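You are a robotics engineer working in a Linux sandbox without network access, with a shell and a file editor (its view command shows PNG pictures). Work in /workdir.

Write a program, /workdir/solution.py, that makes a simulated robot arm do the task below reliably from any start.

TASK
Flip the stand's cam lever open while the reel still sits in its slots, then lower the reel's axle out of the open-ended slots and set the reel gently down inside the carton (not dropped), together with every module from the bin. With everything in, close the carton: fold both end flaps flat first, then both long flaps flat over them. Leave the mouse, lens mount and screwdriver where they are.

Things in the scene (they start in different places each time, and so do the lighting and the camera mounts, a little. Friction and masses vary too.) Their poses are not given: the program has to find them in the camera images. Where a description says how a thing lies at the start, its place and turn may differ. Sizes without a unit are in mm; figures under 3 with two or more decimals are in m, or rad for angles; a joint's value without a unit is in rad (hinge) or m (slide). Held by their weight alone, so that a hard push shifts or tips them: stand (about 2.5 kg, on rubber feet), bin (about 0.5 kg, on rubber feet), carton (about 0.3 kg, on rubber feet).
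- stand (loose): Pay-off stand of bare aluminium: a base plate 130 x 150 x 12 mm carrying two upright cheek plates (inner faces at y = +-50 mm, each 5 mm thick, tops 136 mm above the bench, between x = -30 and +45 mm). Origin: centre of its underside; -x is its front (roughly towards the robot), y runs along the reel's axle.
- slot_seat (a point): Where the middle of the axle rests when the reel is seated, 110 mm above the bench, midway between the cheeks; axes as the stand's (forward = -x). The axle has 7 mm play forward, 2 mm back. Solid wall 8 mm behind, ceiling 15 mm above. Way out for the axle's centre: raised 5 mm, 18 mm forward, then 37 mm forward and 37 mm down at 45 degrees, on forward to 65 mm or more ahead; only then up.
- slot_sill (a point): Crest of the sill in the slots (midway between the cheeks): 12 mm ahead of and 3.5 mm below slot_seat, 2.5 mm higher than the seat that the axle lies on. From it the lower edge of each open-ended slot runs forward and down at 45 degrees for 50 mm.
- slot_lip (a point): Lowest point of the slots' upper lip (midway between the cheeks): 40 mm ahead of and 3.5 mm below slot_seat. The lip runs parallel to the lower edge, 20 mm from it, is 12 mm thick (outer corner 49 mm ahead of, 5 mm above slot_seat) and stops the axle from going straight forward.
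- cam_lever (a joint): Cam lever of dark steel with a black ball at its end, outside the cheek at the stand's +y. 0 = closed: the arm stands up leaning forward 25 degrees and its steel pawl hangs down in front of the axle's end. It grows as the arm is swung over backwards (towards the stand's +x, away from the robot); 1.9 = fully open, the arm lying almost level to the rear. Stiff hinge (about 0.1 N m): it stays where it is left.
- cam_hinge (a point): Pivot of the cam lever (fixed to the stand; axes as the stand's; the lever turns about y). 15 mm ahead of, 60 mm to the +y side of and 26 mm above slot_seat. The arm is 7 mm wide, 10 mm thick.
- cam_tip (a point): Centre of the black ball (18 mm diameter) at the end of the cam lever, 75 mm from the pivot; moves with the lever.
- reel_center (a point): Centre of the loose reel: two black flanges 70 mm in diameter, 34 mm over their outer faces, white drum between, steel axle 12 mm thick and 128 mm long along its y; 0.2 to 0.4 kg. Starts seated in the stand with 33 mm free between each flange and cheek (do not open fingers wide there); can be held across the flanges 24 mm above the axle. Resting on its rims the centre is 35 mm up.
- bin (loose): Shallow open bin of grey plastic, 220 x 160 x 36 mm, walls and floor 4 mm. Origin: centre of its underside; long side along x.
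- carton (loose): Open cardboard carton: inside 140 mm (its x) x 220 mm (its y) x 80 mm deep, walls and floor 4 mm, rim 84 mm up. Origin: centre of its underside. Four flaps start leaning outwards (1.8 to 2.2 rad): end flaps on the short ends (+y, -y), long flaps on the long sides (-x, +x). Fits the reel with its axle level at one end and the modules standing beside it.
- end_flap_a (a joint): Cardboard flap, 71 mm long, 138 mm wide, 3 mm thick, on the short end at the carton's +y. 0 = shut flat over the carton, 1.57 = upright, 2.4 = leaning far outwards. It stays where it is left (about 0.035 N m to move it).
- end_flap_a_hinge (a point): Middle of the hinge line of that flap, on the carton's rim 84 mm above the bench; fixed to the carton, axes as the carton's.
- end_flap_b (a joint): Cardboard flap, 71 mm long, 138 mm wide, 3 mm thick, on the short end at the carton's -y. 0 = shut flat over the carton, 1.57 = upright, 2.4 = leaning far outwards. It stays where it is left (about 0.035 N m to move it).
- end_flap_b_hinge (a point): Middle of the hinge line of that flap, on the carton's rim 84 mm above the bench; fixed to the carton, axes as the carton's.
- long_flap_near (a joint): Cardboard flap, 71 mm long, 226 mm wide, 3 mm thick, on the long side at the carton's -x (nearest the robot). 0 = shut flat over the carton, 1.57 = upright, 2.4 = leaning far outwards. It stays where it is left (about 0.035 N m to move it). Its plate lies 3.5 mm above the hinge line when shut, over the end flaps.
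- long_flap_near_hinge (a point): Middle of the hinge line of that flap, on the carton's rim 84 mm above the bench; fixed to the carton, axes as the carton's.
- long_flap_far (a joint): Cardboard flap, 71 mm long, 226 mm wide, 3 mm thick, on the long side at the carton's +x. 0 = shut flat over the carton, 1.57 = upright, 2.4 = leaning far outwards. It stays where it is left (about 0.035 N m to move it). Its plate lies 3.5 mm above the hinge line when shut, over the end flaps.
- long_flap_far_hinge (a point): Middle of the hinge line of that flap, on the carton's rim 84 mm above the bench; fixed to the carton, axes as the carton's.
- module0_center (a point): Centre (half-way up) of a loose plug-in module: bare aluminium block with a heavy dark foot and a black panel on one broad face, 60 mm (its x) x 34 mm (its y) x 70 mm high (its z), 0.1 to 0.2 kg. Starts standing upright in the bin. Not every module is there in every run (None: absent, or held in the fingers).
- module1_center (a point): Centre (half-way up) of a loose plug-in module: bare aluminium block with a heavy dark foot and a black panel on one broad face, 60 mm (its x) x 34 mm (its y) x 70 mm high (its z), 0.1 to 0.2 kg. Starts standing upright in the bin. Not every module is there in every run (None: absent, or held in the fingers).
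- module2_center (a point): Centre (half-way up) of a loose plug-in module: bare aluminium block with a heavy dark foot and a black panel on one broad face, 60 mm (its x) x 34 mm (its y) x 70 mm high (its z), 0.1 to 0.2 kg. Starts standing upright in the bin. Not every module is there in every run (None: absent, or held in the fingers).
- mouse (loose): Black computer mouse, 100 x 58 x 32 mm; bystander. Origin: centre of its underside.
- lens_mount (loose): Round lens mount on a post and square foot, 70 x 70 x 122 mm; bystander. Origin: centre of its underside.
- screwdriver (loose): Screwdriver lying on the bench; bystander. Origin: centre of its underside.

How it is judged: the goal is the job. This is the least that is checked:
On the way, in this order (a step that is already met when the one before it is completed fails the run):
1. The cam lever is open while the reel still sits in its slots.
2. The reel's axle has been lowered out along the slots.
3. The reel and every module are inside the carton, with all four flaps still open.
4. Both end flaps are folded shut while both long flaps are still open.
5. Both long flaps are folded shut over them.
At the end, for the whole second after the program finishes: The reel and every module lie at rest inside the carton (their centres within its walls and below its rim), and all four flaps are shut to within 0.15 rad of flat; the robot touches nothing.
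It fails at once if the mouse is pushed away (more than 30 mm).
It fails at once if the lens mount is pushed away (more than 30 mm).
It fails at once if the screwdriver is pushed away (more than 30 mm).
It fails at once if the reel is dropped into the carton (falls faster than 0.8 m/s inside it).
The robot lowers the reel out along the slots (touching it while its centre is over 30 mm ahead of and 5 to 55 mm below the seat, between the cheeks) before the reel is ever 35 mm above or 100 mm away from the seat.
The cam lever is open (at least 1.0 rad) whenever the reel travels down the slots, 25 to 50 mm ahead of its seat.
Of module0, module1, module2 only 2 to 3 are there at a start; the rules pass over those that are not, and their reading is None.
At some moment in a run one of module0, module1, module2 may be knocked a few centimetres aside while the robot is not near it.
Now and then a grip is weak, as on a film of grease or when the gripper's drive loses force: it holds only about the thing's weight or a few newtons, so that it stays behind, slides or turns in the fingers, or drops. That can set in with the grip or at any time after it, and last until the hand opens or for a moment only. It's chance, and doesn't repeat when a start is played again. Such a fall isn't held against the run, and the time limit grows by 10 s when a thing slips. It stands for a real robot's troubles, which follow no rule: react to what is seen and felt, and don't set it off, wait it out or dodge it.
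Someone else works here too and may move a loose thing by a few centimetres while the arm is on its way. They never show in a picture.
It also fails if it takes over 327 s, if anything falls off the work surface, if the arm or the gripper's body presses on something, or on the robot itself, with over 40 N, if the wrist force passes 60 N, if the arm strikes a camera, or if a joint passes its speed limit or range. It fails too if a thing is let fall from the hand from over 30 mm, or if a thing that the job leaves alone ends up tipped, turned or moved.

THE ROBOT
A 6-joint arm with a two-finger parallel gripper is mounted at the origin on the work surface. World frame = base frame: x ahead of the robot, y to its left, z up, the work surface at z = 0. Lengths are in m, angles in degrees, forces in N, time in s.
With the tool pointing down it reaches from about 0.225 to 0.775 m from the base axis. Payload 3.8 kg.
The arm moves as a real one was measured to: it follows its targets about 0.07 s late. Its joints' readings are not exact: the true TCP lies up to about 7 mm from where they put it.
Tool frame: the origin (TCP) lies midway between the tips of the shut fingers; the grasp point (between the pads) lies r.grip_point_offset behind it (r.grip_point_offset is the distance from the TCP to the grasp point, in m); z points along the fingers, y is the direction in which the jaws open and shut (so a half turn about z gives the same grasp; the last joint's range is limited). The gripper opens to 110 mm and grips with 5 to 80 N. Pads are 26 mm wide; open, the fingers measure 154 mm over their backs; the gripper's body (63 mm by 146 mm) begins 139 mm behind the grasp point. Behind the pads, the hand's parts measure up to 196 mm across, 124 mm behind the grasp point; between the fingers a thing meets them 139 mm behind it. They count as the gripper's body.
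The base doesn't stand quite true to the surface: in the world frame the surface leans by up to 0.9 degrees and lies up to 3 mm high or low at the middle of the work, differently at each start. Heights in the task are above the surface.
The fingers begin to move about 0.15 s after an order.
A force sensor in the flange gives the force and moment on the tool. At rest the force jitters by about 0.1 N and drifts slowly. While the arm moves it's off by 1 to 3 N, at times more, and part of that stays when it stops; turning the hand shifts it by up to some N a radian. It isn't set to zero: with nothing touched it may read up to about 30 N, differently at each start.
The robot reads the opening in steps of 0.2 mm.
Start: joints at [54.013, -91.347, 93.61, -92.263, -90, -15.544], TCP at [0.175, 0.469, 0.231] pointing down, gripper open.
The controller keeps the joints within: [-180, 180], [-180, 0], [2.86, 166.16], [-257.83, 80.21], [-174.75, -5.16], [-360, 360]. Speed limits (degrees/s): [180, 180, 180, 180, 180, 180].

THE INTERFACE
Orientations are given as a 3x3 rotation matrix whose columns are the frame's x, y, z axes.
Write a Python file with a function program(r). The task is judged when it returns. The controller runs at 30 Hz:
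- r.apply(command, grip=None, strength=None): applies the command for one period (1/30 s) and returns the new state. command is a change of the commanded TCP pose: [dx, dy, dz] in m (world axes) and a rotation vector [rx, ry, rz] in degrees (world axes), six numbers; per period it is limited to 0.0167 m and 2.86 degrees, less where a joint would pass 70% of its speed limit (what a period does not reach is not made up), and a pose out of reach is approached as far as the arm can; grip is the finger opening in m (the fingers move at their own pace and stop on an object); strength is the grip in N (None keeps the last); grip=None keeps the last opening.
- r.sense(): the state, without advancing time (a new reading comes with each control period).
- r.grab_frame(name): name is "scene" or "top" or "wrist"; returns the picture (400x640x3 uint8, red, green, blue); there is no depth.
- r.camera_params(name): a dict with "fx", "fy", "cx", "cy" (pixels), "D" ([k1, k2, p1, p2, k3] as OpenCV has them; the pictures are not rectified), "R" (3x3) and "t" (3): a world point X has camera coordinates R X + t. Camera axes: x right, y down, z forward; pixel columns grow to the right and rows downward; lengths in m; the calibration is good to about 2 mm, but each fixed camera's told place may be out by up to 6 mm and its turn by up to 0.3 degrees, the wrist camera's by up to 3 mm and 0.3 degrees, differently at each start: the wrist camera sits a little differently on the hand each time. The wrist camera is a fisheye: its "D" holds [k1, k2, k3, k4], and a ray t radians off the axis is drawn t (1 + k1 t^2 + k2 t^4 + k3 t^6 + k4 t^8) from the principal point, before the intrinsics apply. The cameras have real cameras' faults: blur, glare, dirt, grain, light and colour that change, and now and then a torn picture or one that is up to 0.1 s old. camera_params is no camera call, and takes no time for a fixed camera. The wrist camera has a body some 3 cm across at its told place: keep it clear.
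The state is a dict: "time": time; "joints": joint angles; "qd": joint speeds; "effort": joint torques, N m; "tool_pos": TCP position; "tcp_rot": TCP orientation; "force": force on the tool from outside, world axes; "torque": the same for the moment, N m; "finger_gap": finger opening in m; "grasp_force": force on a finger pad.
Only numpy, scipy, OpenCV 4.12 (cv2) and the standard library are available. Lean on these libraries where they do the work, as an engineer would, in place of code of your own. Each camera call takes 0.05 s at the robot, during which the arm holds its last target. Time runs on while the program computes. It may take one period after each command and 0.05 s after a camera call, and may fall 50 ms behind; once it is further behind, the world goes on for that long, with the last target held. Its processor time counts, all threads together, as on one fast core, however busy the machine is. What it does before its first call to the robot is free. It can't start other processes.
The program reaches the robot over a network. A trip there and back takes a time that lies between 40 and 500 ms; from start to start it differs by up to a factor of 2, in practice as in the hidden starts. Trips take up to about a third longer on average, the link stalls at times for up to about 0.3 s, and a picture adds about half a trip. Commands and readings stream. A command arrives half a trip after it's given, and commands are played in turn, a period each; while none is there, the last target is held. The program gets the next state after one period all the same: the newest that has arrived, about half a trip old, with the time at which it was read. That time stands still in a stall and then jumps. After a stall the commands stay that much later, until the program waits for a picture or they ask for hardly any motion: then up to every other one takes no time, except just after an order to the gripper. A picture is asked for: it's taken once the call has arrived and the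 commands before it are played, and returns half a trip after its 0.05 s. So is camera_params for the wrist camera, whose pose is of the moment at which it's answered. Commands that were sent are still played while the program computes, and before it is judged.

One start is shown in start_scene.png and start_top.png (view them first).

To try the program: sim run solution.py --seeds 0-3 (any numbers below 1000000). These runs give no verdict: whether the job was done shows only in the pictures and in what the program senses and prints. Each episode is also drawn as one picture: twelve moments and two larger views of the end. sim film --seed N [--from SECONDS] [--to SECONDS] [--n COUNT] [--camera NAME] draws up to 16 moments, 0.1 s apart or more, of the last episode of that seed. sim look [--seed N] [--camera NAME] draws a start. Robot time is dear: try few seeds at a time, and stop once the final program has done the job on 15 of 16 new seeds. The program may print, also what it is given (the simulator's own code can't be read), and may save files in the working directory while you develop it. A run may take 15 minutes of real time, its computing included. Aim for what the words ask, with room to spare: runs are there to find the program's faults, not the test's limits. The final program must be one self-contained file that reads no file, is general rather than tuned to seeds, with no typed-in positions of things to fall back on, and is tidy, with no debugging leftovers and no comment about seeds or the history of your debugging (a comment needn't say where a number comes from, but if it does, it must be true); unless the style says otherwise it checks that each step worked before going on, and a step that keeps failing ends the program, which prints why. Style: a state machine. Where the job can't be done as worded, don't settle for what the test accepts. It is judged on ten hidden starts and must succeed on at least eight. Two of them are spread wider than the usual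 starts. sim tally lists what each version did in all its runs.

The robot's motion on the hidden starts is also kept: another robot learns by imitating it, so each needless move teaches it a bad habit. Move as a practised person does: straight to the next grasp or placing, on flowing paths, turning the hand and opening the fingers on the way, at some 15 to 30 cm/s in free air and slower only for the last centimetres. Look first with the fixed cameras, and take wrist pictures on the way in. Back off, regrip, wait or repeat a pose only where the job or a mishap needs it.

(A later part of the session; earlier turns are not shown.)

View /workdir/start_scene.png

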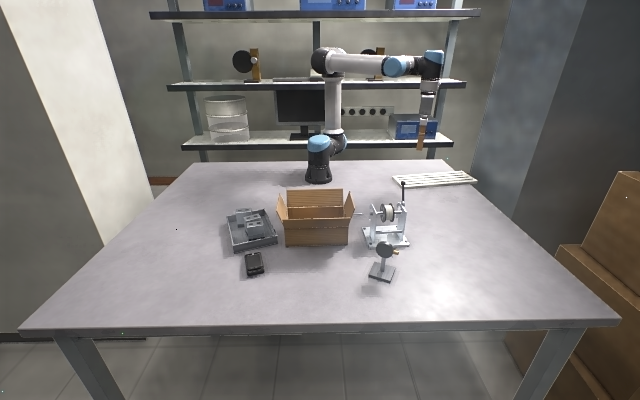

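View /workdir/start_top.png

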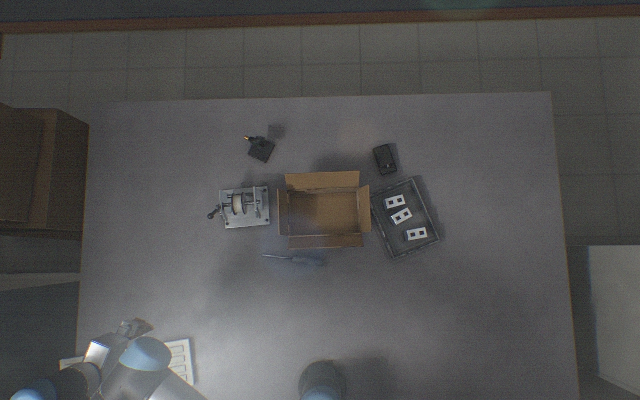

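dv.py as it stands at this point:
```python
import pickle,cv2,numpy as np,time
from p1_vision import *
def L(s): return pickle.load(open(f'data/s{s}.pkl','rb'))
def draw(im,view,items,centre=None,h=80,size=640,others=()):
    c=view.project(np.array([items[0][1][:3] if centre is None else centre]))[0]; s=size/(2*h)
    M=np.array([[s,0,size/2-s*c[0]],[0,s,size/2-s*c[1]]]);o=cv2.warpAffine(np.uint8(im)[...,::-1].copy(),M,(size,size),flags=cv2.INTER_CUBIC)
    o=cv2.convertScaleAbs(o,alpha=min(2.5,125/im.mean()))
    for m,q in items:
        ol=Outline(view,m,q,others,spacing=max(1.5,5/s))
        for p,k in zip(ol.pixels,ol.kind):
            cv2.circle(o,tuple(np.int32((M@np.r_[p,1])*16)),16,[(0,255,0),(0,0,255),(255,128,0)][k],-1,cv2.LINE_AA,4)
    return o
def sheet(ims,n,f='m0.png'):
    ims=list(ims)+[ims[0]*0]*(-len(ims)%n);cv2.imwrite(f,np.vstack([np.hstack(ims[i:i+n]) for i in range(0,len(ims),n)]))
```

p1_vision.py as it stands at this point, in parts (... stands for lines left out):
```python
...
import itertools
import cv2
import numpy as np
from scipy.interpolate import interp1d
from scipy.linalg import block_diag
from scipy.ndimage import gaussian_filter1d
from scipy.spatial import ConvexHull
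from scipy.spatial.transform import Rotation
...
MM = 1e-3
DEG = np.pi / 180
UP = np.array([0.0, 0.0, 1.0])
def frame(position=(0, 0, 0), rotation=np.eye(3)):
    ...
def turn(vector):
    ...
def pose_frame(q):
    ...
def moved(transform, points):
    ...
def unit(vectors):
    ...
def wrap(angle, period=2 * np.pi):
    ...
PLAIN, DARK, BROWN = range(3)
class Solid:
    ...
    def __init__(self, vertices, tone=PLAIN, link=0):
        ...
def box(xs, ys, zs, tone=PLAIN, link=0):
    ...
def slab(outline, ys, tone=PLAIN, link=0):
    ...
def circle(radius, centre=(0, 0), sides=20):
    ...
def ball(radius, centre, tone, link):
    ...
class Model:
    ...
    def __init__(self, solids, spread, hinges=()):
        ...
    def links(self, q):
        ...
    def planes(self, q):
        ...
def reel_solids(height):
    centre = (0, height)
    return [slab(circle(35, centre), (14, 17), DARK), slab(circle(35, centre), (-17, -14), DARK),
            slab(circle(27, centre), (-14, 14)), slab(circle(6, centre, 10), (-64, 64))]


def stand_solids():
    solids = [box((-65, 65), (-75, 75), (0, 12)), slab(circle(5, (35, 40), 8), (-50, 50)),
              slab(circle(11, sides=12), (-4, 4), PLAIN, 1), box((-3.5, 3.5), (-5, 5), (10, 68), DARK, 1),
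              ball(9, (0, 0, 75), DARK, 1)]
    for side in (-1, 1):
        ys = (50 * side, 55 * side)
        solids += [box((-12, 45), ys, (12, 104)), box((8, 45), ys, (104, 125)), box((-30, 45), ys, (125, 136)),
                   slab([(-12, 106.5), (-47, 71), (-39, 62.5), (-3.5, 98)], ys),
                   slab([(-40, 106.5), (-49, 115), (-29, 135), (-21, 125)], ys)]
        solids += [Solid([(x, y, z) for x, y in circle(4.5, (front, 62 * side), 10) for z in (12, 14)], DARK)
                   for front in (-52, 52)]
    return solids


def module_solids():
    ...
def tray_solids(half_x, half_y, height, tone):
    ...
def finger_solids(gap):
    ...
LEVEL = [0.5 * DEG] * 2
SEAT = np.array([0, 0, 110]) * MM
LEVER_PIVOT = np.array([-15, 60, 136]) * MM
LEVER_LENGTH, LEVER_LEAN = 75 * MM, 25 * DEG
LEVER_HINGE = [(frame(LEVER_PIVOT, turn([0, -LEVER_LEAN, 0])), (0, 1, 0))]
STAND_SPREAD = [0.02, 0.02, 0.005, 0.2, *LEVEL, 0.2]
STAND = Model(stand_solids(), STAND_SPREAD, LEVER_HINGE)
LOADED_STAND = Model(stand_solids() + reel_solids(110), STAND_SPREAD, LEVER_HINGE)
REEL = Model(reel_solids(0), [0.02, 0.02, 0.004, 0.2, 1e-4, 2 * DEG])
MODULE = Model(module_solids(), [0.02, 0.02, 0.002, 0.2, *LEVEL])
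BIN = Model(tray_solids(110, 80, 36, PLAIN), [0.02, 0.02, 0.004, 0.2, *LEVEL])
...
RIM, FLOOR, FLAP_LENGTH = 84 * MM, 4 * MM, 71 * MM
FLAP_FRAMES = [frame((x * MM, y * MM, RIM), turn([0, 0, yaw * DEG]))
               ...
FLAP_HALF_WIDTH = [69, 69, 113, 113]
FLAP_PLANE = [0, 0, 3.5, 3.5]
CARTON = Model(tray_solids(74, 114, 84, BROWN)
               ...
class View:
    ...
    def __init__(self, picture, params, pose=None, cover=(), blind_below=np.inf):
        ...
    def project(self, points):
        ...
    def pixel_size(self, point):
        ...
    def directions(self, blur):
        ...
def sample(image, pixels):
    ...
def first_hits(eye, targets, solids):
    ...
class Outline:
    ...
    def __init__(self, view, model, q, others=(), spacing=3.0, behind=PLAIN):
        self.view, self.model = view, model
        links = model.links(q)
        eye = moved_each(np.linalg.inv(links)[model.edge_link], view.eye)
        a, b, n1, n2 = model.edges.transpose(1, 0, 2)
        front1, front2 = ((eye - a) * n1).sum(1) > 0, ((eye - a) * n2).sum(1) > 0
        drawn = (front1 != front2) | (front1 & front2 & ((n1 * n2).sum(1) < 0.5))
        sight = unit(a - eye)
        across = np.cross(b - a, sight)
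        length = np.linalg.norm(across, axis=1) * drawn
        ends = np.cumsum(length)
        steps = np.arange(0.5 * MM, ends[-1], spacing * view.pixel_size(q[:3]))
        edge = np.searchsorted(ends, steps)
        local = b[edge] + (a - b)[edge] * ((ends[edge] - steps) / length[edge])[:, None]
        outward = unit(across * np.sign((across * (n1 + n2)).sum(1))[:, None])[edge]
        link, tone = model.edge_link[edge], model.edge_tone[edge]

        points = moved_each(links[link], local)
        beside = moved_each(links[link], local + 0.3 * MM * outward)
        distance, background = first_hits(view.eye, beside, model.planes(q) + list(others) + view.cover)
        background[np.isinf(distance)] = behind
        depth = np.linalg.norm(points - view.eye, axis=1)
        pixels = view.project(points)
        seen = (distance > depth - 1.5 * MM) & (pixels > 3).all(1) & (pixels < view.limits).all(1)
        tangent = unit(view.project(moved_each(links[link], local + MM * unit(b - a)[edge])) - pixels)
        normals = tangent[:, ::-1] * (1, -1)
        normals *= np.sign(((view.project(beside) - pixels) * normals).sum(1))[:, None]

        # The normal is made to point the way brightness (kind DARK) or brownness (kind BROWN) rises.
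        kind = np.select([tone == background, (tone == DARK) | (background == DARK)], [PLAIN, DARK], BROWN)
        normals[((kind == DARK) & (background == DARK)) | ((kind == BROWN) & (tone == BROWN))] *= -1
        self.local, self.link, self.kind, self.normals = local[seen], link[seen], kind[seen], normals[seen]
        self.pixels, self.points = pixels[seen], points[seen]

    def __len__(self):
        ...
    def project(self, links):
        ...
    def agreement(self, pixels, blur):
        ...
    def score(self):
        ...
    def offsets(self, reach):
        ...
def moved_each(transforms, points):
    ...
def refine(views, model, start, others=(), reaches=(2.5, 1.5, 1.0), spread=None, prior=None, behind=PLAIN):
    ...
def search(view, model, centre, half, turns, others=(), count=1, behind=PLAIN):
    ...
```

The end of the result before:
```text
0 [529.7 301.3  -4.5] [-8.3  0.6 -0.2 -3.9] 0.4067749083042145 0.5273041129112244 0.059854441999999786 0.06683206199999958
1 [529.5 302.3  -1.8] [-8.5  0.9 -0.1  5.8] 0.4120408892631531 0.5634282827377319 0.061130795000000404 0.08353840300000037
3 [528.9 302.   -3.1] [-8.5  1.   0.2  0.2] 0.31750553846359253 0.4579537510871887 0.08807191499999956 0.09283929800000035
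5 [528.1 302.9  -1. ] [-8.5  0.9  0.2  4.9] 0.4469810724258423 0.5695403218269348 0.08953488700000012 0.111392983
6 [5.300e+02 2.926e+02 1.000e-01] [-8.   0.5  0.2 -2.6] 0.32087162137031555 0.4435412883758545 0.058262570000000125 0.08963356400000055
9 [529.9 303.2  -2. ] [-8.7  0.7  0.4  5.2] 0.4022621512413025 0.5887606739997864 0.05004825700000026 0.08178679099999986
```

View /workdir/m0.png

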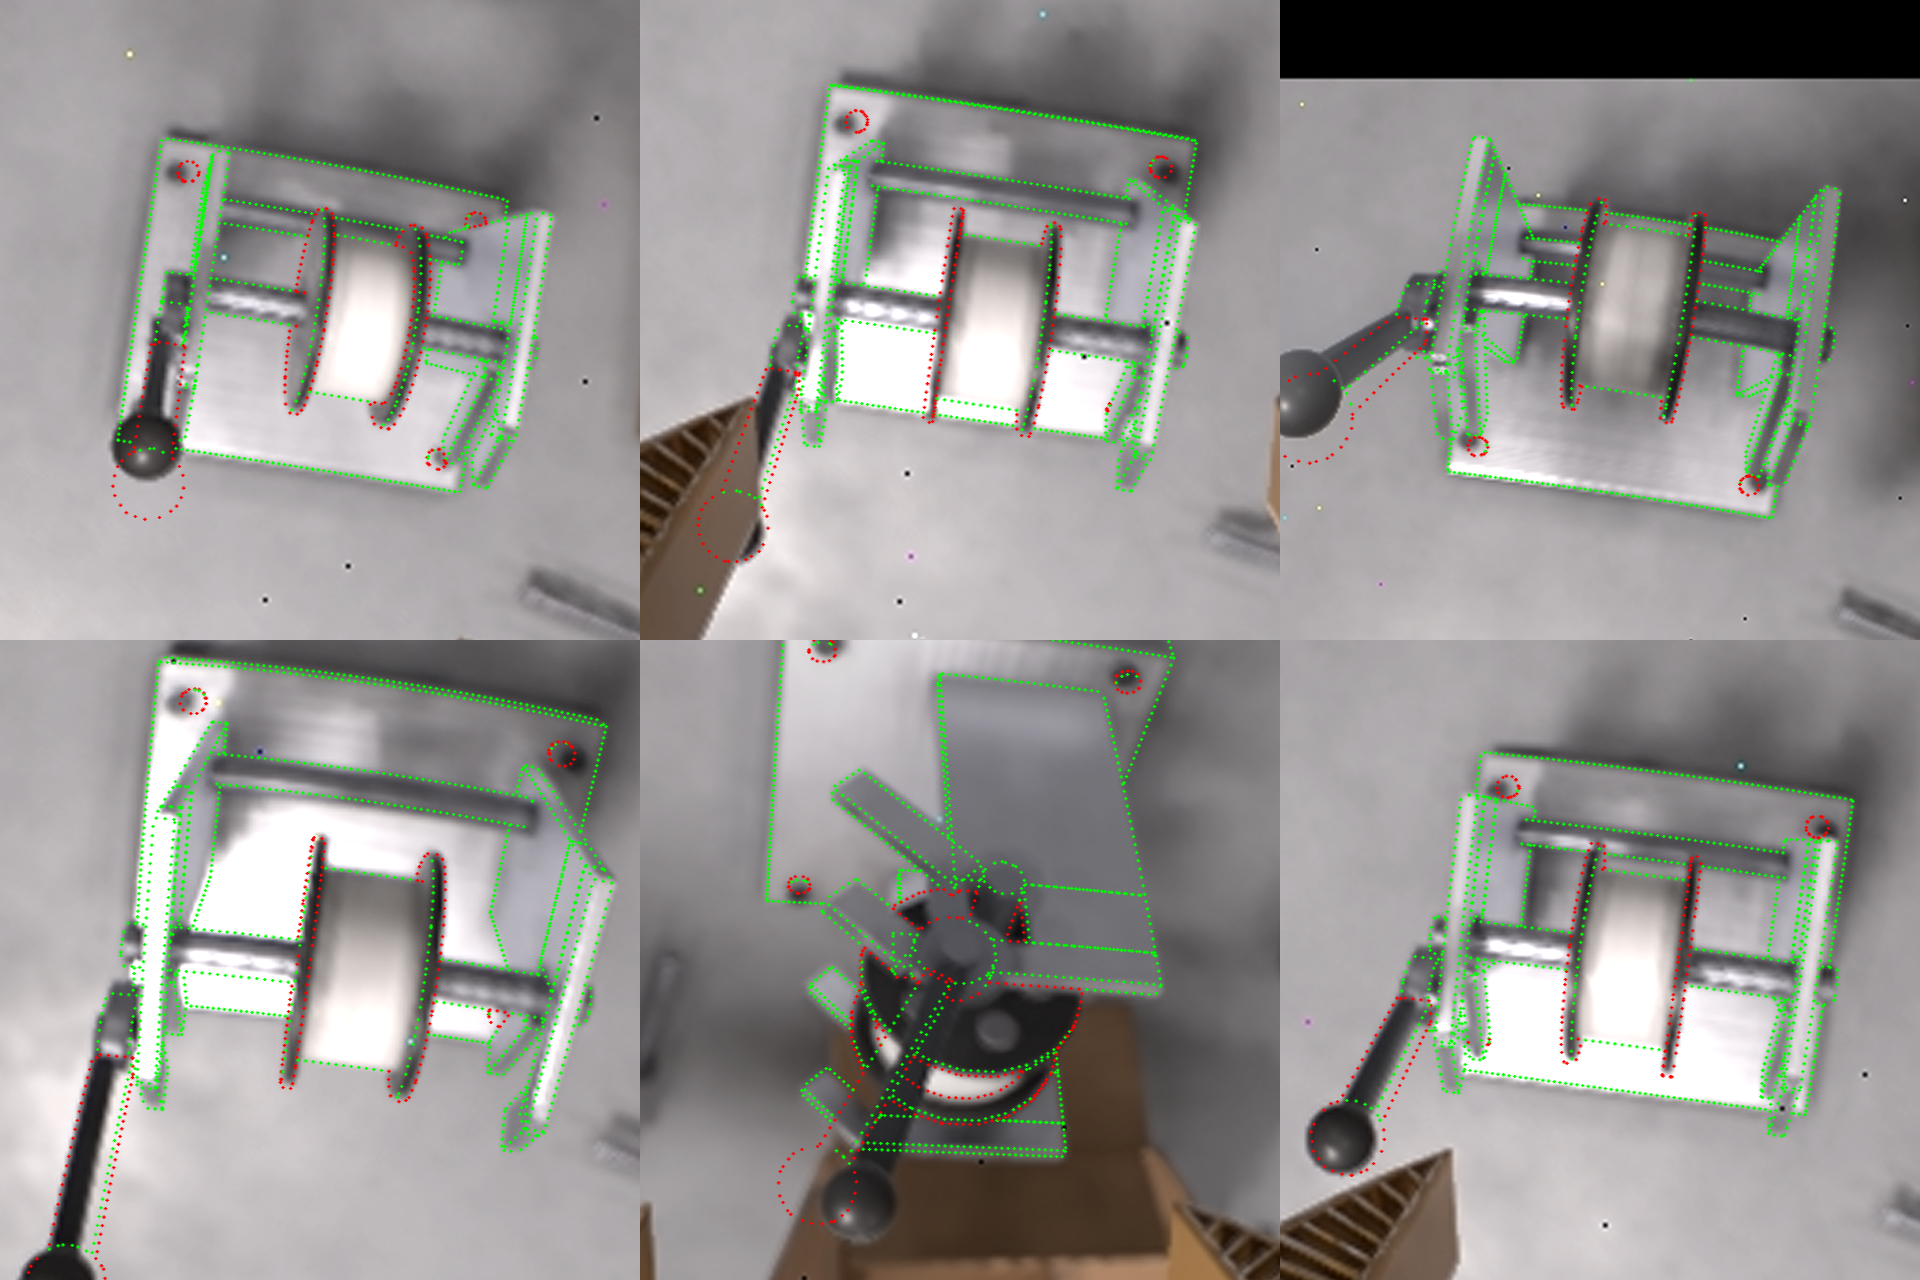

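```bash
cd /workdir; python3 - <<'E'
t=open('p1_vision.py').read()
t=t.replace("circle(27, centre)","circle(29, centre)").replace("(front, 62 * side)","(front, 65 * side)")
t=t.replace("box((-12, 45), ys, (12, 104)), box((8, 45), ys, (104, 125)), box((-30, 45), ys, (125, 136)),","box((-12, 45), ys, (12, 136)), box((-30, -12), ys, (125, 136)),")
t=t.replace("(pixels < view.limits).all(1)\n","(pixels < view.limits).all(1)\n        seen &= (tone != DARK) | (background != DARK)\n")
t+='''

def scan_joint(views, model, q, joint, angles, others=()):
    """The pose with one joint set to the angle that the views support best."""
    trials = np.tile(q, (len(angles), 1))
    trials[:, 6 + joint] = angles
    scores = np.zeros(len(angles))
    for k, trial in enumerate(trials):
        for view in views:
            outline = Outline(view, model, trial, others)
            own = outline.agreement(outline.pixels[:, None], 1.0)[outline.link == joint + 1]
            scores[k] += own.sum() / (len(own) + 10)
    return trials[scores.argmax()]


def sweep(view, model, height, turns, joints=(), others=(), count=1, area=None):
    """Search the bench within the arm's reach, tile by tile. Returns the best few poses."""
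    found = []
    for x, y in itertools.product(np.arange(0.3, 0.8, 0.2), np.arange(-0.5, 0.6, 0.2)):
        found += search(view, model, [x, y, height, 0, 0, 0, *joints], 0.1, turns, others)
    return sorted(found, key=lambda f: -f[1])[:count]
'''
open('p1_vision.py','w').write(t)
E
cat > t2.py <<'E'
from dv import *
import sys
from multiprocessing import Pool
def f(s):
    d=L(s);im=np.mean(d['top'][:2],0);t=[time.process_time()]
    v=View(im,d['top_p']);sv=View(d['scene'][0],d['scene_p']);out=f'{s:2d} '
    c=sweep(v,CARTON,0,np.arange(-24,25,8)*DEG,[2.]*4,count=2);t.append(time.process_time())
    q=c[0][0]
    for j in range(4): q=scan_joint([v,sv],CARTON,q,j,np.arange(1.7,2.35,.1))
    qc,sc=refine([v,sv],CARTON,q);t.append(time.process_time())
    out+=f'C {(qc[:3]*1e3).round()} {qc[3]/DEG:.0f} {qc[6:].round(2)} {c[0][1]:.2f}/{c[1][1]:.2f} {sc:.2f}'
    oth=CARTON.planes(qc)
    c=sweep(v,LOADED_STAND,qc[2],np.arange(-32,33,8)*DEG,[.05],oth,count=2);t.append(time.process_time())
    qs,sc=refine([v,sv],LOADED_STAND,c[0][0],oth)
    out+=f' S {(qs[:3]*1e3).round()} {qs[3]/DEG:.0f} {qs[6]:.2f} {c[0][1]:.2f}/{c[1][1]:.2f} {sc:.2f}'
    c=sweep(v,BIN,qc[2],np.arange(-48,49,6)*DEG,[],oth,count=2);t.append(time.process_time())
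    qb,sc=refine([v,sv],BIN,c[0][0],oth)
    out+=f' B {(qb[:3]*1e3).round()} {qb[3]/DEG:.0f} {c[0][1]:.2f}/{c[1][1]:.2f} {sc:.2f}'
    c=search(v,MODULE,[*qb[:2],qb[2]+.039,0,0,0],.11,np.arange(0,180,12)*DEG,oth,count=5)
    ms=[refine([v],MODULE,q,oth,reaches=(1.5,1)) for q,_ in c];t.append(time.process_time())
    out+=f' M {np.round([x[1] for x in c],2)} {np.round([x[1] for x in ms],2)} t {np.diff(t).round(1)}'
    img=draw(im,v,[(CARTON,qc),(LOADED_STAND,qs),(BIN,qb)]+[(MODULE,q) for q,x in ms if x>.45],[.52,0,0],h=190,size=640)[170:470]
    return out,img
r=Pool(4).map(f,range(40))
for o,_ in r: print(o)
sheet([i for _,i in r[:21]],3);sheet([i for _,i in r[21:]],3,'m1.png')
E
export OMP_NUM_THREADS=1 OPENBLAS_NUM_THREADS=1; python3 t2.py
```

View /workdir/m0.png

```text
 0 C [598. -35.  11.] 4 [2.11 1.96 2.04 1.88] 0.38/0.38 0.60 S [580. 244.  16.] -12 0.07 0.37/0.24 0.44 B [ 500. -368.    8.] -20 0.52/0.39 0.53 M [0.43 0.43 0.37 0.34 0.3 ] [0.55 0.53 0.51 0.21 0.12] t [3.9 0.4 3.1 4.7 0.2]
 1 C [643.  78.  -7.] -4 [2.16 2.05 2.05 2.17] 0.46/0.23 0.62 S [ 588. -223.  -10.] 11 0.03 0.45/0.23 0.40 B [434. 363.  -3.] 18 0.58/0.37 0.57 M [0.42 0.38 0.38 0.31 0.29] [0.56 0.55 0.6  0.17 0.26] t [3.2 0.4 3.1 4.6 0.2]
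 2 C [ 500. -117.   -5.] 5 [2.05 2.05 2.05 1.92] 0.46/0.21 0.66 S [558. 289.   5.] -10 0.06 0.40/0.16 0.51 B [ 440. -380.   -7.] -16 0.36/0.33 0.52 M [0.41 0.33 0.25 0.25 0.24] [0.54 0.5  0.13 0.18 0.17] t [3.8 0.4 4.2 6.6 0.2]
 3 C [505. 120.  -8.] -3 [1.99 2.15 2.17 1.88] 0.42/0.19 0.68 S [ 522. -396.   -7.] 3 0.10 0.44/0.41 0.45 B [401. 364.  -9.] -3 0.62/0.61 0.69 M [0.43 0.42 0.41 0.38 0.38] [0.52 0.53 0.19 0.16 0.21] t [3.7 0.3 3.  4.3 0.2]
 4 C [590. 134.   5.] 5 [1.92 1.89 1.91 2.19] 0.47/0.44 0.66 S [480. 431.   6.] -11 0.11 0.37/0.28 0.45 B [ 511. -366.    3.] 1 0.69/0.41 0.67 M [0.43 0.37 0.34 0.33 0.33] [0.48 0.42 0.2  0.11 0.51] t [3.2 0.5 3.3 4.6 0.2]
 5 C [639.   8.  -2.] -1 [2.13 2.03 2.01 1.93] 0.57/0.50 0.65 S [ 429. -264.   -4.] -6 0.05 0.50/0.30 0.38 B [547. 276.  -0.] -1 0.63/0.39 0.49 M [0.42 0.39 0.39 0.3  0.3 ] [0.57 0.52 0.53 0.3  0.31] t [4.3 0.3 3.3 5.1 0.2]
 6 C [619. -55.  -1.] -5 [2.18 2.18 1.84 1.94] 0.36/0.31 0.62 S [579. 214.  -1.] -3 0.15 0.29/0.22 0.44 B [ 540. -333.   10.] -3 0.53/0.27 0.59 M [0.39 0.38 0.32 0.32 0.3 ] [0.64 0.5  0.4  0.36 0.24] t [3.7 0.4 3.  4.4 0.2]
 7 C [517. -25.   1.] 6 [2.05 2.12 1.87 2.05] 0.52/0.30 0.69 S [ 577. -334.    0.] -6 -0.01 0.48/0.26 0.49 B [524. 353.   6.] 15 0.62/0.44 0.62 M [0.43 0.38 0.24 0.23 0.23] [0.42 0.52 0.31 0.23 0.31] t [3.1 0.3 3.4 5.2 0.2]
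 8 C [580. -90.  -7.] -3 [2.15 1.93 1.99 1.97] 0.49/0.27 0.68 S [482. 248.  -9.] 7 0.08 0.47/0.24 0.48 B [ 480. -362.   -8.] 11 0.66/0.38 0.60 M [0.46 0.38 0.33 0.29 0.26] [0.49 0.52 0.15 0.13 0.25] t [3.5 0.3 3.  6.1 0.2]
 9 C [631. -18.   1.] -2 [2.19 2.11 1.9  1.94] 0.36/0.29 0.65 S [ 407. -376.    4.] 7 -0.00 0.46/0.45 0.52 B [534. 316.  -0.] 16 0.49/0.30 0.44 M [0.39 0.36 0.24 0.21 0.2 ] [0.49 0.54 0.28 0.32 0.14] t [3.4 0.4 2.8 4.4 0.2]
10 C [556.  22.  -2.] -4 [1.96 2.1  1.98 2.07] 0.47/0.33 0.65 S [539. 298.   1.] -9 0.10 0.39/0.21 0.41 B [ 602. -346.   -7.] 26 0.58/0.57 0.66 M [0.4  0.35 0.33 0.31 0.31] [0.51 0.45 0.31 0.07 0.2 ] t [3.  0.3 3.2 6.  0.2]
11 C [631. -20.  -5.] 2 [2.23 2.08 1.97 1.85] 0.42/0.31 0.68 S [430. 219.  -4.] -12 0.06 0.30/0.18 0.41 B [ 409. -273.   -3.] 6 0.61/0.59 0.58 M [0.42 0.39 0.39 0.35 0.33] [0.2  0.2  0.21 0.18 0.49] t [5.4 0.7 4.6 5.1 0.2]
12 C [624.  25.  -7.] -0 [2.21 2.   2.1  2.08] 0.54/0.35 0.69 S [ 601. -325.   -3.] -8 -0.06 0.49/0.45 0.53 B [437. 436. -13.] 16 0.55/0.36 0.62 M [0.42 0.41 0.39 0.3  0.29] [0.56 0.55 0.56 0.13 0.2 ] t [3.1 0.3 3.1 6.7 0.4]
13 C [564. 129.   1.] -0 [2.14 2.13 2.01 2.24] 0.42/0.15 0.69 S [ 484. -418.    2.] -6 0.08 0.47/0.17 0.50 B [440. 403.   1.] -18 0.51/0.47 0.61 M [0.55 0.42 0.36 0.35 0.31] [0.56 0.34 0.56 0.46 0.3 ] t [4.4 0.3 2.8 4.5 0.2]
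14 C [513.  74.  -4.] -3 [2.12 2.1  2.09 2.26] 0.46/0.22 0.66 S [ 507. -293.   -2.] 9 0.03 0.40/0.20 0.46 B [535. 339. -14.] 5 0.52/0.37 0.40 M [0.44 0.41 0.4  0.29 0.24] [0.55 0.54 0.56 0.24 0.32] t [3.2 0.3 2.9 4.6 0.2]
15 C [569. -91. -10.] -1 [2.09 1.97 1.84 2.16] 0.56/0.22 0.72 S [496. 260.  -3.] -11 0.03 0.40/0.28 0.48 B [ 467. -421.  -20.] -4 0.65/0.51 0.58 M [0.41 0.38 0.27 0.26 0.25] [0.56 0.54 0.18 0.32 0.11] t [3.9 0.4 3.5 5.5 0.2]
16 C [587.  92.  -7.] 2 [2.02 1.92 2.18 2.  ] 0.40/0.23 0.56 S [ 553. -428.   -4.] -3 0.11 0.44/0.17 0.30 B [423. 309. -10.] 16 0.51/0.30 0.44 M [0.41 0.39 0.31 0.3  0.3 ] [0.54 0.53 0.19 0.09 0.1 ] t [3.4 0.3 2.9 4.4 0.2]
17 C [563.  52.  -6.] 1 [1.98 1.86 2.   2.05] 0.59/0.37 0.69 S [391. 248.  -7.] -3 0.02 0.42/0.36 0.41 B [ 436. -433.   -7.] -19 0.60/0.33 0.52 M [0.41 0.41 0.35 0.34 0.32] [0.53 0.53 0.54 0.18 0.21] t [3.3 0.3 2.8 4.7 0.2]
18 C [575.  73.  -4.] 2 [2.08 2.14 1.98 1.92] 0.56/0.24 0.69 S [ 636. -207.   -4.] -11 0.02 0.42/0.23 0.53 B [560. 384.  -2.] 8 0.63/0.41 0.71 M [0.37 0.32 0.27 0.26 0.2 ] [0.51 0.6  0.26 0.3  0.25] t [3.5 0.3 3.1 6.  0.3]
19 C [ 598. -103.    2.] 0 [1.9  1.97 1.82 1.89] 0.48/0.46 0.68 S [ 542. -399.    3.] -11 0.06 0.44/0.43 0.47 B [385. 375.  -3.] 30 0.56/0.48 0.51 M [0.44 0.38 0.29 0.24 0.22] [0.55 0.52 0.27 0.29 0.3 ] t [3.3 0.3 2.8 4.9 0.2]
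20 C [501. -25.  -4.] 4 [2.12 2.11 1.91 2.18] 0.45/0.36 0.70 S [ 512. -372.    2.] 0 0.05 0.44/0.26 0.45 B [449. 230.  -8.] 0 0.53/0.28 0.57 M [0.44 0.39 0.36 0.34 0.34] [0.43 0.54 0.26 0.28 0.14] t [3.5 0.3 2.8 4.6 0.2]
21 C [612.  83.   5.] -3 [2.13 1.92 2.04 1.88] 0.48/0.44 0.66 S [607. 338.  10.] -12 0.11 0.42/0.32 0.43 B [ 414. -372.   11.] -26 0.60/0.56 0.63 M [0.44 0.38 0.27 0.27 0.22] [0.52 0.55 0.13 0.3  0.25] t [4.3 0.3 3.7 6.3 0.2]
22 C [575. -21.  -3.] -1 [2.06 2.29 2.08 2.03] 0.50/0.31 0.68 S [ 486. -277.   -0.] 4 0.11 0.36/0.25 0.37 B [386. 246.   6.] 13 0.60/0.58 0.47 M [0.52 0.42 0.4  0.33 0.33] [0.54 0.38 0.52 0.17 0.3 ] t [3.5 0.3 2.9 5.  0.2]
23 C [561.  45.  -0.] 0 [2.14 2.12 2.13 2.  ] 0.53/0.31 0.67 S [531. 285.   1.] -9 0.08 0.45/0.27 0.43 B [ 488. -201.    0.] 7 0.64/0.57 0.69 M [0.45 0.4  0.4  0.39 0.38] [0.38 0.12 0.21 0.4  0.53] t [3.1 0.3 2.8 4.5 0.2]
24 C [514.  87.  -6.] -6 [1.89 2.2  2.13 1.99] 0.54/0.25 0.70 S [ 447. -370.  -10.] -1 0.05 0.48/0.22 0.43 B [424. 392.  -4.] -9 0.63/0.55 0.60 M [0.47 0.46 0.46 0.36 0.35] [0.57 0.55 0.5  0.36 0.21] t [3.1 0.3 2.8 4.4 0.2]
25 C [625. -80.  -6.] 1 [2.21 1.9  1.88 2.08] 0.53/0.24 0.67 S [378. 279.  -5.] -4 0.10 0.38/0.24 0.48 B [ 403. -223.   -3.] 18 0.61/0.56 0.59 M [0.37 0.36 0.32 0.28 0.26] [0.54 0.54 0.17 0.39 0.14] t [3.2 0.3 2.7 4.6 0.2]
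26 C [626.  18.  -9.] 0 [1.94 1.93 2.15 2.09] 0.47/0.35 0.67 S [520. 315. -11.] 6 0.14 0.38/0.30 0.44 B [ 525. -231.   -8.] -23 0.63/0.29 0.71 M [0.44 0.36 0.25 0.24 0.24] [0.53 0.53 0.19 0.17 0.07] t [3.2 0.3 2.8 4.7 0.2]
27 C [569.  32.  -3.] 3 [2.15 2.18 2.21 2.09] 0.44/0.28 0.68 S [ 436. -300.   -6.] -3 0.02 0.42/0.24 0.38 B [540. 370.  -2.] -1 0.67/0.36 0.63 M [0.41 0.39 0.24 0.23 0.22] [0.57 0.52 0.33 0.25 0.18] t [3.2 0.3 2.9 4.7 0.2]
28 C [634.  49.  -0.] -3 [1.92 2.18 1.69 2.17] 0.45/0.31 0.65 S [436. 345.  -4.] -11 0.08 0.41/0.27 0.46 B [ 532. -243.   -2.] 29 0.66/0.37 0.67 M [0.41 0.4  0.38 0.38 0.38] [0.27 0.54 0.22 0.28 0.4 ] t [3.1 0.3 2.8 4.6 0.2]
29 C [538.  69.  -9.] 4 [2.05 2.08 2.14 1.93] 0.46/0.22 0.66 S [429. 317.  -8.] -6 0.14 0.40/0.20 0.46 B [ 409. -397.   -6.] -31 0.55/0.52 0.57 M [0.41 0.41 0.26 0.26 0.26] [0.51 0.58 0.26 0.21 0.24] t [3.4 0.3 2.8 4.6 0.2]
30 C [566.  13.  -9.] 1 [1.91 2.18 1.96 2.2 ] 0.54/0.53 0.67 S [389. 348. -13.] 3 0.05 0.49/0.31 0.38 B [ 500. -294.  -13.] -18 0.71/0.38 0.59 M [0.45 0.43 0.39 0.31 0.31] [0.54 0.54 0.53 0.23 0.22] t [3.4 0.3 3.  4.9 0.2]
31 C [636.  41.   9.] -2 [2.21 1.84 2.25 2.09] 0.31/0.21 0.59 S [ 554. -351.    7.] -1 -0.03 0.37/0.20 0.46 B [557. 271.  14.] 10 0.34/0.30 0.45 M [0.39 0.37 0.35 0.24 0.24] [0.49 0.51 0.5  0.29 0.3 ] t [3.2 0.3 2.8 4.7 0.2]
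32 C [562.  57.   3.] -1 [2.05 1.98 1.9  2.04] 0.49/0.28 0.62 S [ 592. -345.    6.] -6 0.11 0.39/0.36 0.40 B [399. 296.  -2.] 13 0.55/0.55 0.57 M [0.38 0.38 0.27 0.25 0.25] [0.56 0.54 0.33 0.36 0.09] t [3.3 0.3 2.9 5.1 0.2]
33 C [616.   2.  -0.] 3 [2.02 2.11 2.1  2.11] 0.50/0.49 0.72 S [ 489. -238.   -0.] -6 -0.04 0.52/0.25 0.49 B [467. 423.  -0.] 8 0.56/0.44 0.61 M [0.43 0.32 0.32 0.32 0.31] [0.59 0.19 0.58 0.4  0.35] t [3.1 0.3 2.9 5.1 0.2]
34 C [563. -97.  -4.] 5 [2.05 1.87 1.84 2.17] 0.49/0.22 0.67 S [442. 277.  -2.] 4 0.07 0.41/0.25 0.42 B [ 416. -379.   -4.] -0 0.64/0.58 0.57 M [0.42 0.37 0.37 0.35 0.35] [0.19 0.17 0.3  0.24 0.18] t [3.1 0.3 2.7 4.5 0.2]
35 C [545.  80.   0.] -6 [1.93 2.07 2.05 2.17] 0.49/0.25 0.68 S [ 572. -341.   -2.] 11 0.08 0.40/0.21 0.51 B [438. 314.  -1.] 1 0.52/0.39 0.56 M [0.4  0.38 0.38 0.35 0.34] [0.38 0.44 0.24 0.21 0.29] t [3.2 0.3 3.4 5.  0.2]
36 C [634.  86.  -2.] -3 [2.   1.98 1.98 2.17] 0.41/0.21 0.63 S [374. 268.  -3.] -3 0.16 0.42/0.22 0.29 B [ 436. -336.   -3.] -14 0.65/0.50 0.66 M [0.42 0.37 0.31 0.31 0.28] [0.59 0.32 0.15 0.24 0.38] t [3.4 0.3 3.8 4.7 0.2]
37 C [619.  13.  -4.] -3 [1.77 2.08 1.64 2.16] 0.46/0.41 0.62 S [ 474. -390.    0.] 6 0.03 0.47/0.26 0.38 B [601. 350. -12.] -23 0.59/0.58 0.52 M [0.4  0.39 0.31 0.26 0.23] [0.51 0.55 0.17 0.15 0.24] t [3.4 0.3 2.8 4.6 0.2]
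38 C [613.  -8.   4.] -1 [2.02 1.86 1.89 2.14] 0.61/0.60 0.66 S [448. 208.   1.] 2 0.07 0.39/0.28 0.34 B [ 416. -255.    7.] 21 0.62/0.59 0.63 M [0.42 0.41 0.38 0.35 0.32] [0.38 0.55 0.68 0.36 0.14] t [3.2 0.3 3.  4.7 0.2]
39 C [528. 102.  -4.] 1 [2.1  2.26 1.89 1.91] 0.42/0.16 0.63 S [ 470. -380.   -3.] -4 0.01 0.42/0.24 0.41 B [463. 399.  -4.] 13 0.57/0.50 0.54 M [0.45 0.44 0.44 0.31 0.26] [0.54 0.57 0.44 0.25 0.28] t [3.6 0.3 2.8 4.5 0.2]
```

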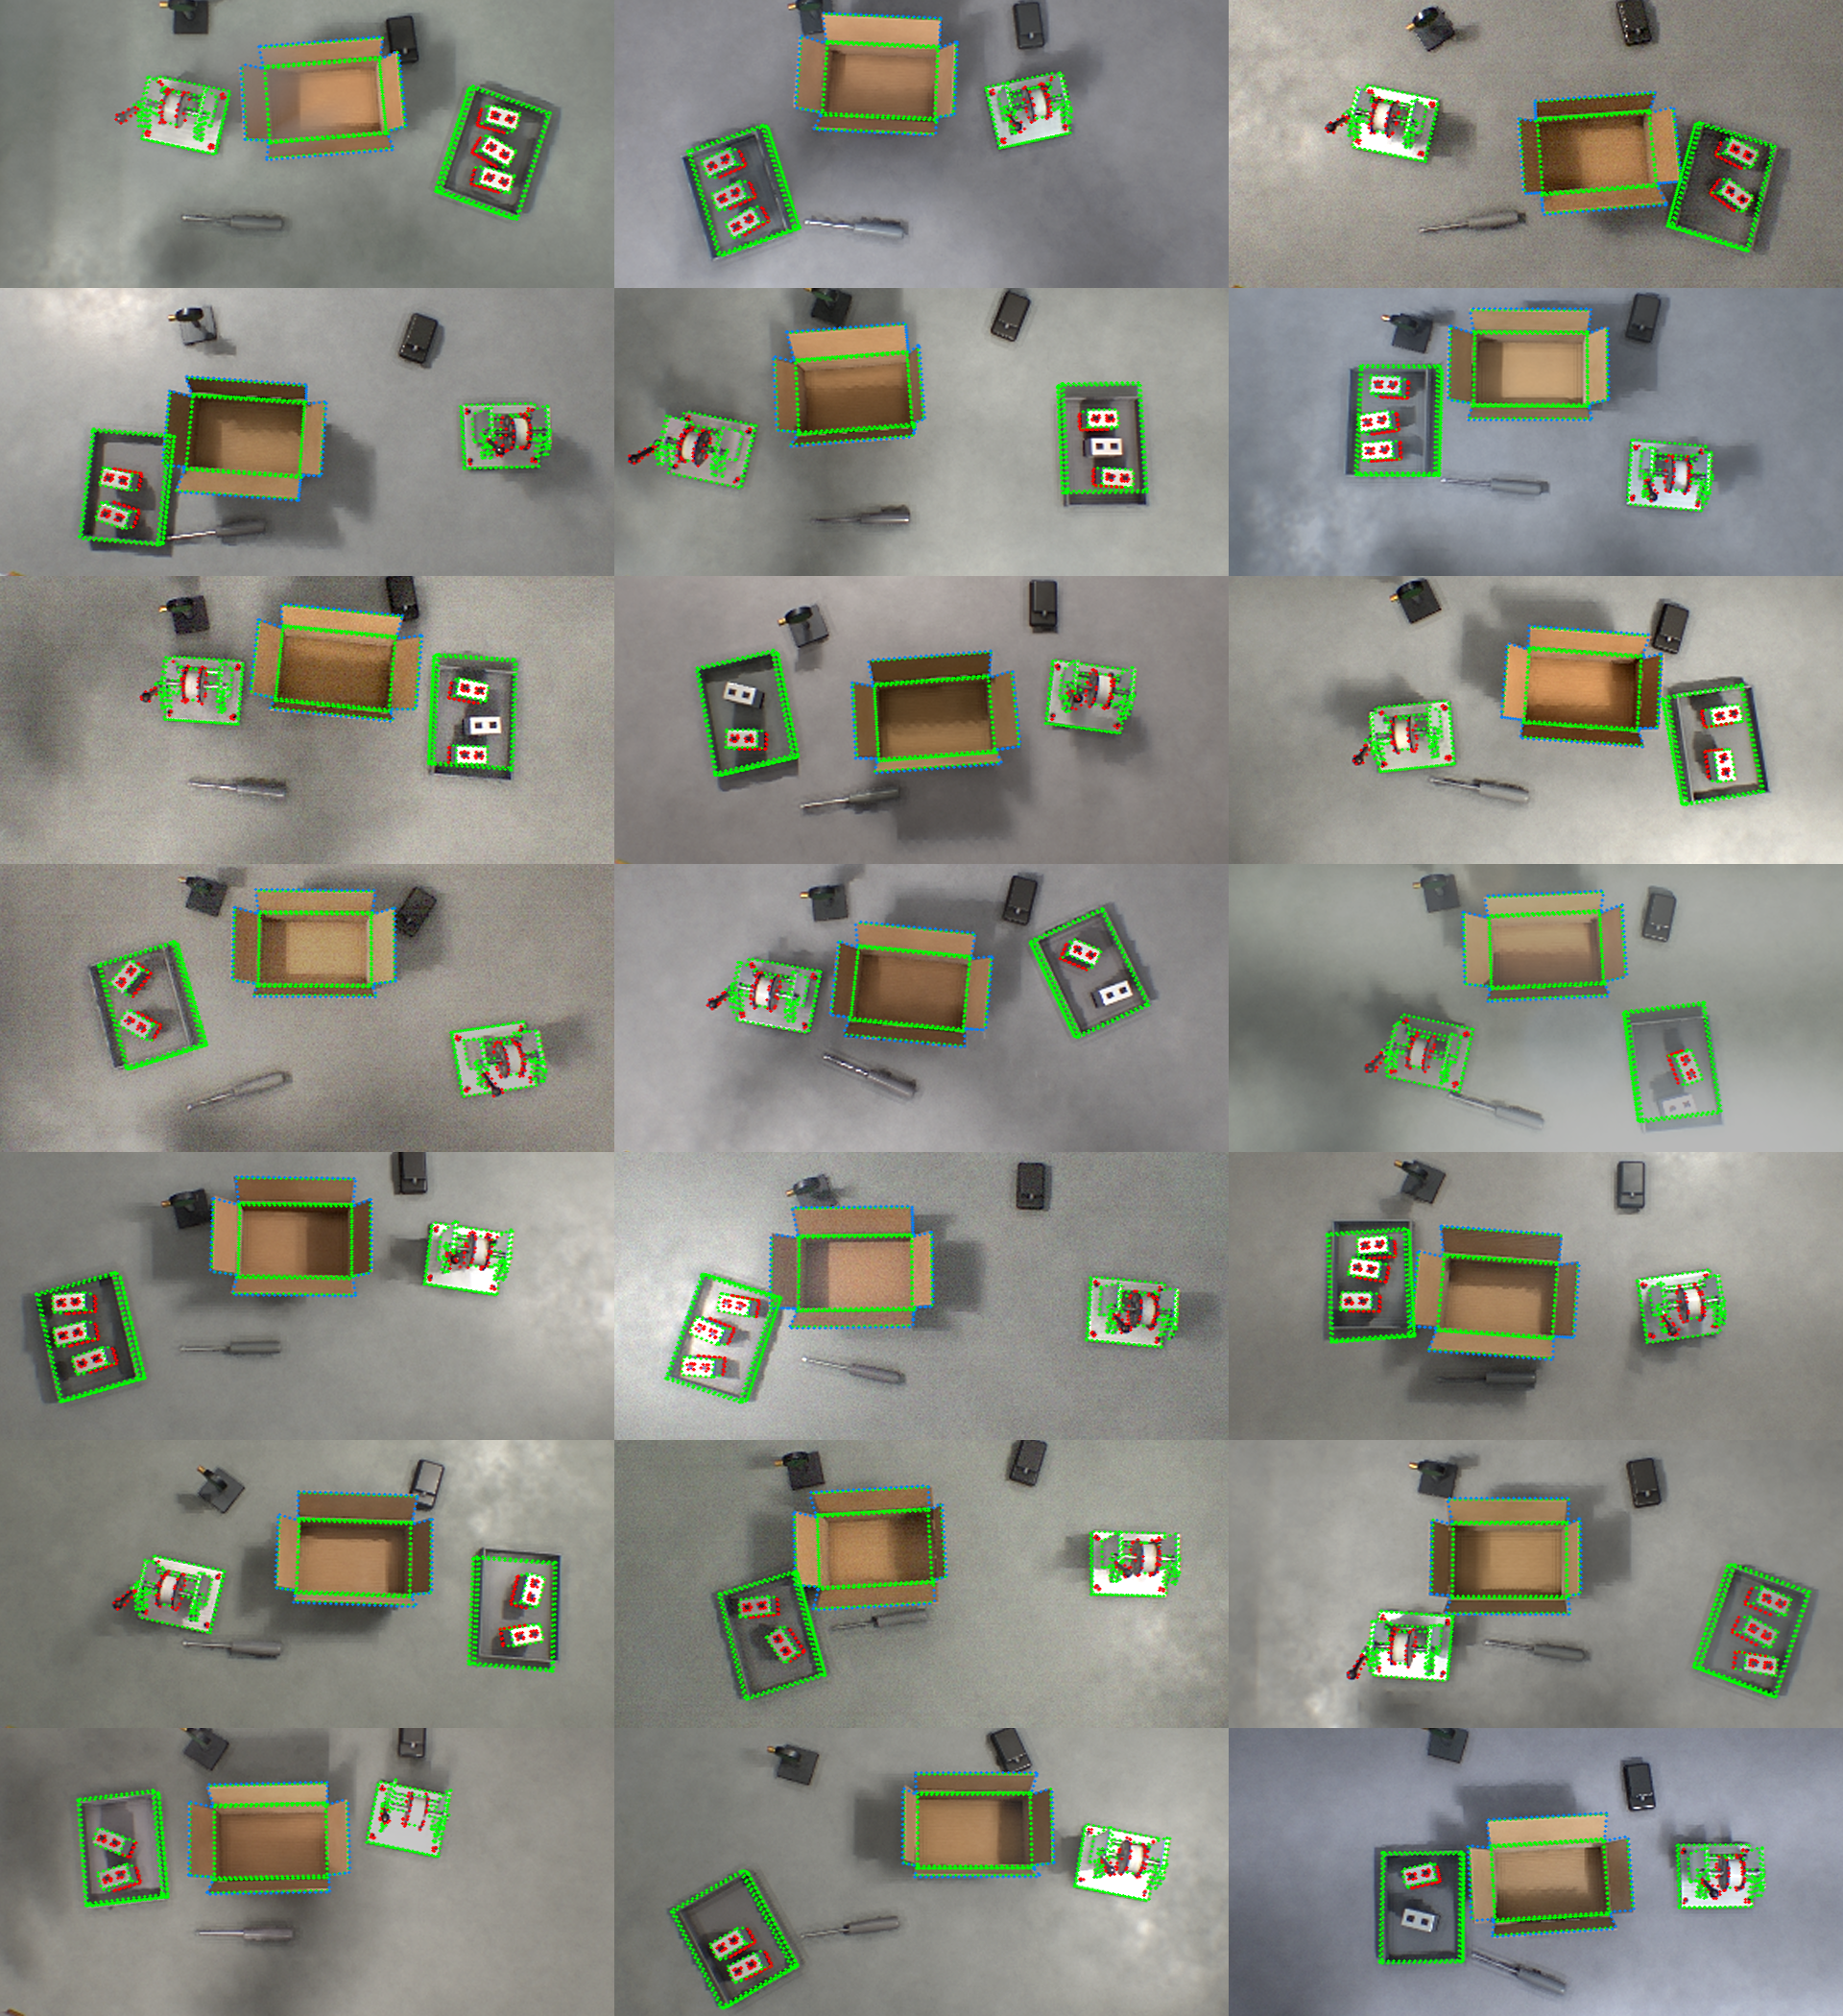

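```bash
cd /workdir; export OMP_NUM_THREADS=1 OPENBLAS_NUM_THREADS=1; cat > t3.py <<'E'
from dv import *
import cProfile,pstats
d=L(0);im=np.mean(d['top'][:2],0)
def f():
    v=View(im,d['top_p'])
    sweep(v,LOADED_STAND,0,np.arange(-32,33,8)*DEG,[.05])
cProfile.run('f()','prof');pstats.Stats('prof').sort_stats('tottime').print_stats(12)
for s in range(40):
    d=L(s);o=[]
    for c in ('top','scene'):
        a=[cv2.GaussianBlur(x.astype('f4').mean(2),(0,0),2) for x in d[c]]
        o+=[np.abs(a[i]/a[i].mean()-a[j]/a[j].mean()).mean(1).max().round(3) for i,j in((0,1),(1,2))]
    if max(o)>.03: print(s,o)
E
python3 t3.py
```

```text
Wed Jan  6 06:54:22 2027    prof

         80644 function calls (80320 primitive calls) in 3.038 seconds

   Ordered by: internal time
   List reduced from 155 to 12 due to restriction <12>

   ncalls  tottime  percall  cumtime  percall filename:lineno(function)
      324    0.816    0.003    0.816    0.003 {remap}
       18    0.780    0.043    3.019    0.168 /workdir/p1_vision.py:344(search)
      162    0.319    0.002    1.318    0.008 /workdir/p1_vision.py:284(agreement)
      810    0.197    0.000    0.197    0.000 {projectPoints}
      162    0.145    0.001    0.309    0.002 /workdir/p1_vision.py:226(first_hits)
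     2108    0.121    0.000    0.121    0.000 {method 'astype' of 'numpy.ndarray' objects}
      324    0.120    0.000    0.120    0.000 {method 'reduceat' of 'numpy.ufunc' objects}
      162    0.092    0.001    0.788    0.005 /workdir/p1_vision.py:243(__init__)
     3119    0.080    0.000    0.080    0.000 {method 'reduce' of 'numpy.ufunc' objects}
     1296    0.044    0.000    0.044    0.000 {Rodrigues}
     2593    0.042    0.000    0.042    0.000 {built-in method numpy.zeros}
      648    0.039    0.000    0.039    0.000 /workdir/p1_vision.py:313(moved_each)


0 [np.float32(0.003), np.float32(0.003), np.float32(0.12), np.float32(0.089)]
1 [np.float32(0.001), np.float32(0.009), np.float32(0.024), np.float32(0.036)]
2 [np.float32(0.071), np.float32(0.068), np.float32(0.049), np.float32(0.017)]
3 [np.float32(0.011), np.float32(0.013), np.float32(0.063), np.float32(0.052)]
4 [np.float32(0.039), np.float32(0.036), np.float32(0.047), np.float32(0.05)]
5 [np.float32(0.012), np.float32(0.005), np.float32(0.07), np.float32(0.056)]
6 [np.float32(0.042), np.float32(0.052), np.float32(0.018), np.float32(0.025)]
8 [np.float32(0.099), np.float32(0.189), np.float32(0.0), np.float32(0.0)]
11 [np.float32(0.174), np.float32(0.164), np.float32(0.0), np.float32(0.0)]
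13 [np.float32(0.034), np.float32(0.026), np.float32(0.009), np.float32(0.008)]
14 [np.float32(0.328), np.float32(0.315), np.float32(0.332), np.float32(0.343)]
15 [np.float32(0.004), np.float32(0.004), np.float32(0.048), np.float32(0.062)]
17 [np.float32(0.047), np.float32(0.031), np.float32(0.016), np.float32(0.024)]
18 [np.float32(0.003), np.float32(0.004), np.float32(0.112), np.float32(0.108)]
20 [np.float32(0.476), np.float32(0.481), np.float32(0.003), np.float32(0.003)]
22 [np.float32(0.14), np.float32(0.216), np.float32(0.0), np.float32(0.0)]
23 [np.float32(0.002), np.float32(0.004), np.float32(0.012), np.float32(0.039)]
24 [np.float32(0.009), np.float32(0.002), np.float32(0.066), np.float32(0.037)]
25 [np.float32(0.032), np.float32(0.028), np.float32(0.005), np.float32(0.004)]
27 [np.float32(0.052), np.float32(0.049), np.float32(0.0), np.float32(0.0)]
30 [np.float32(0.054), np.float32(0.154), np.float32(0.163), np.float32(0.139)]
32 [np.float32(0.074), np.float32(0.225), np.float32(0.003), np.float32(0.004)]
34 [np.float32(0.043), np.float32(0.043), np.float32(0.017), np.float32(0.019)]
35 [np.float32(0.101), np.float32(0.102), np.float32(0.0), np.float32(0.0)]
38 [np.float32(0.002), np.float32(0.002), np.float32(0.224), np.float32(0.276)]
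```

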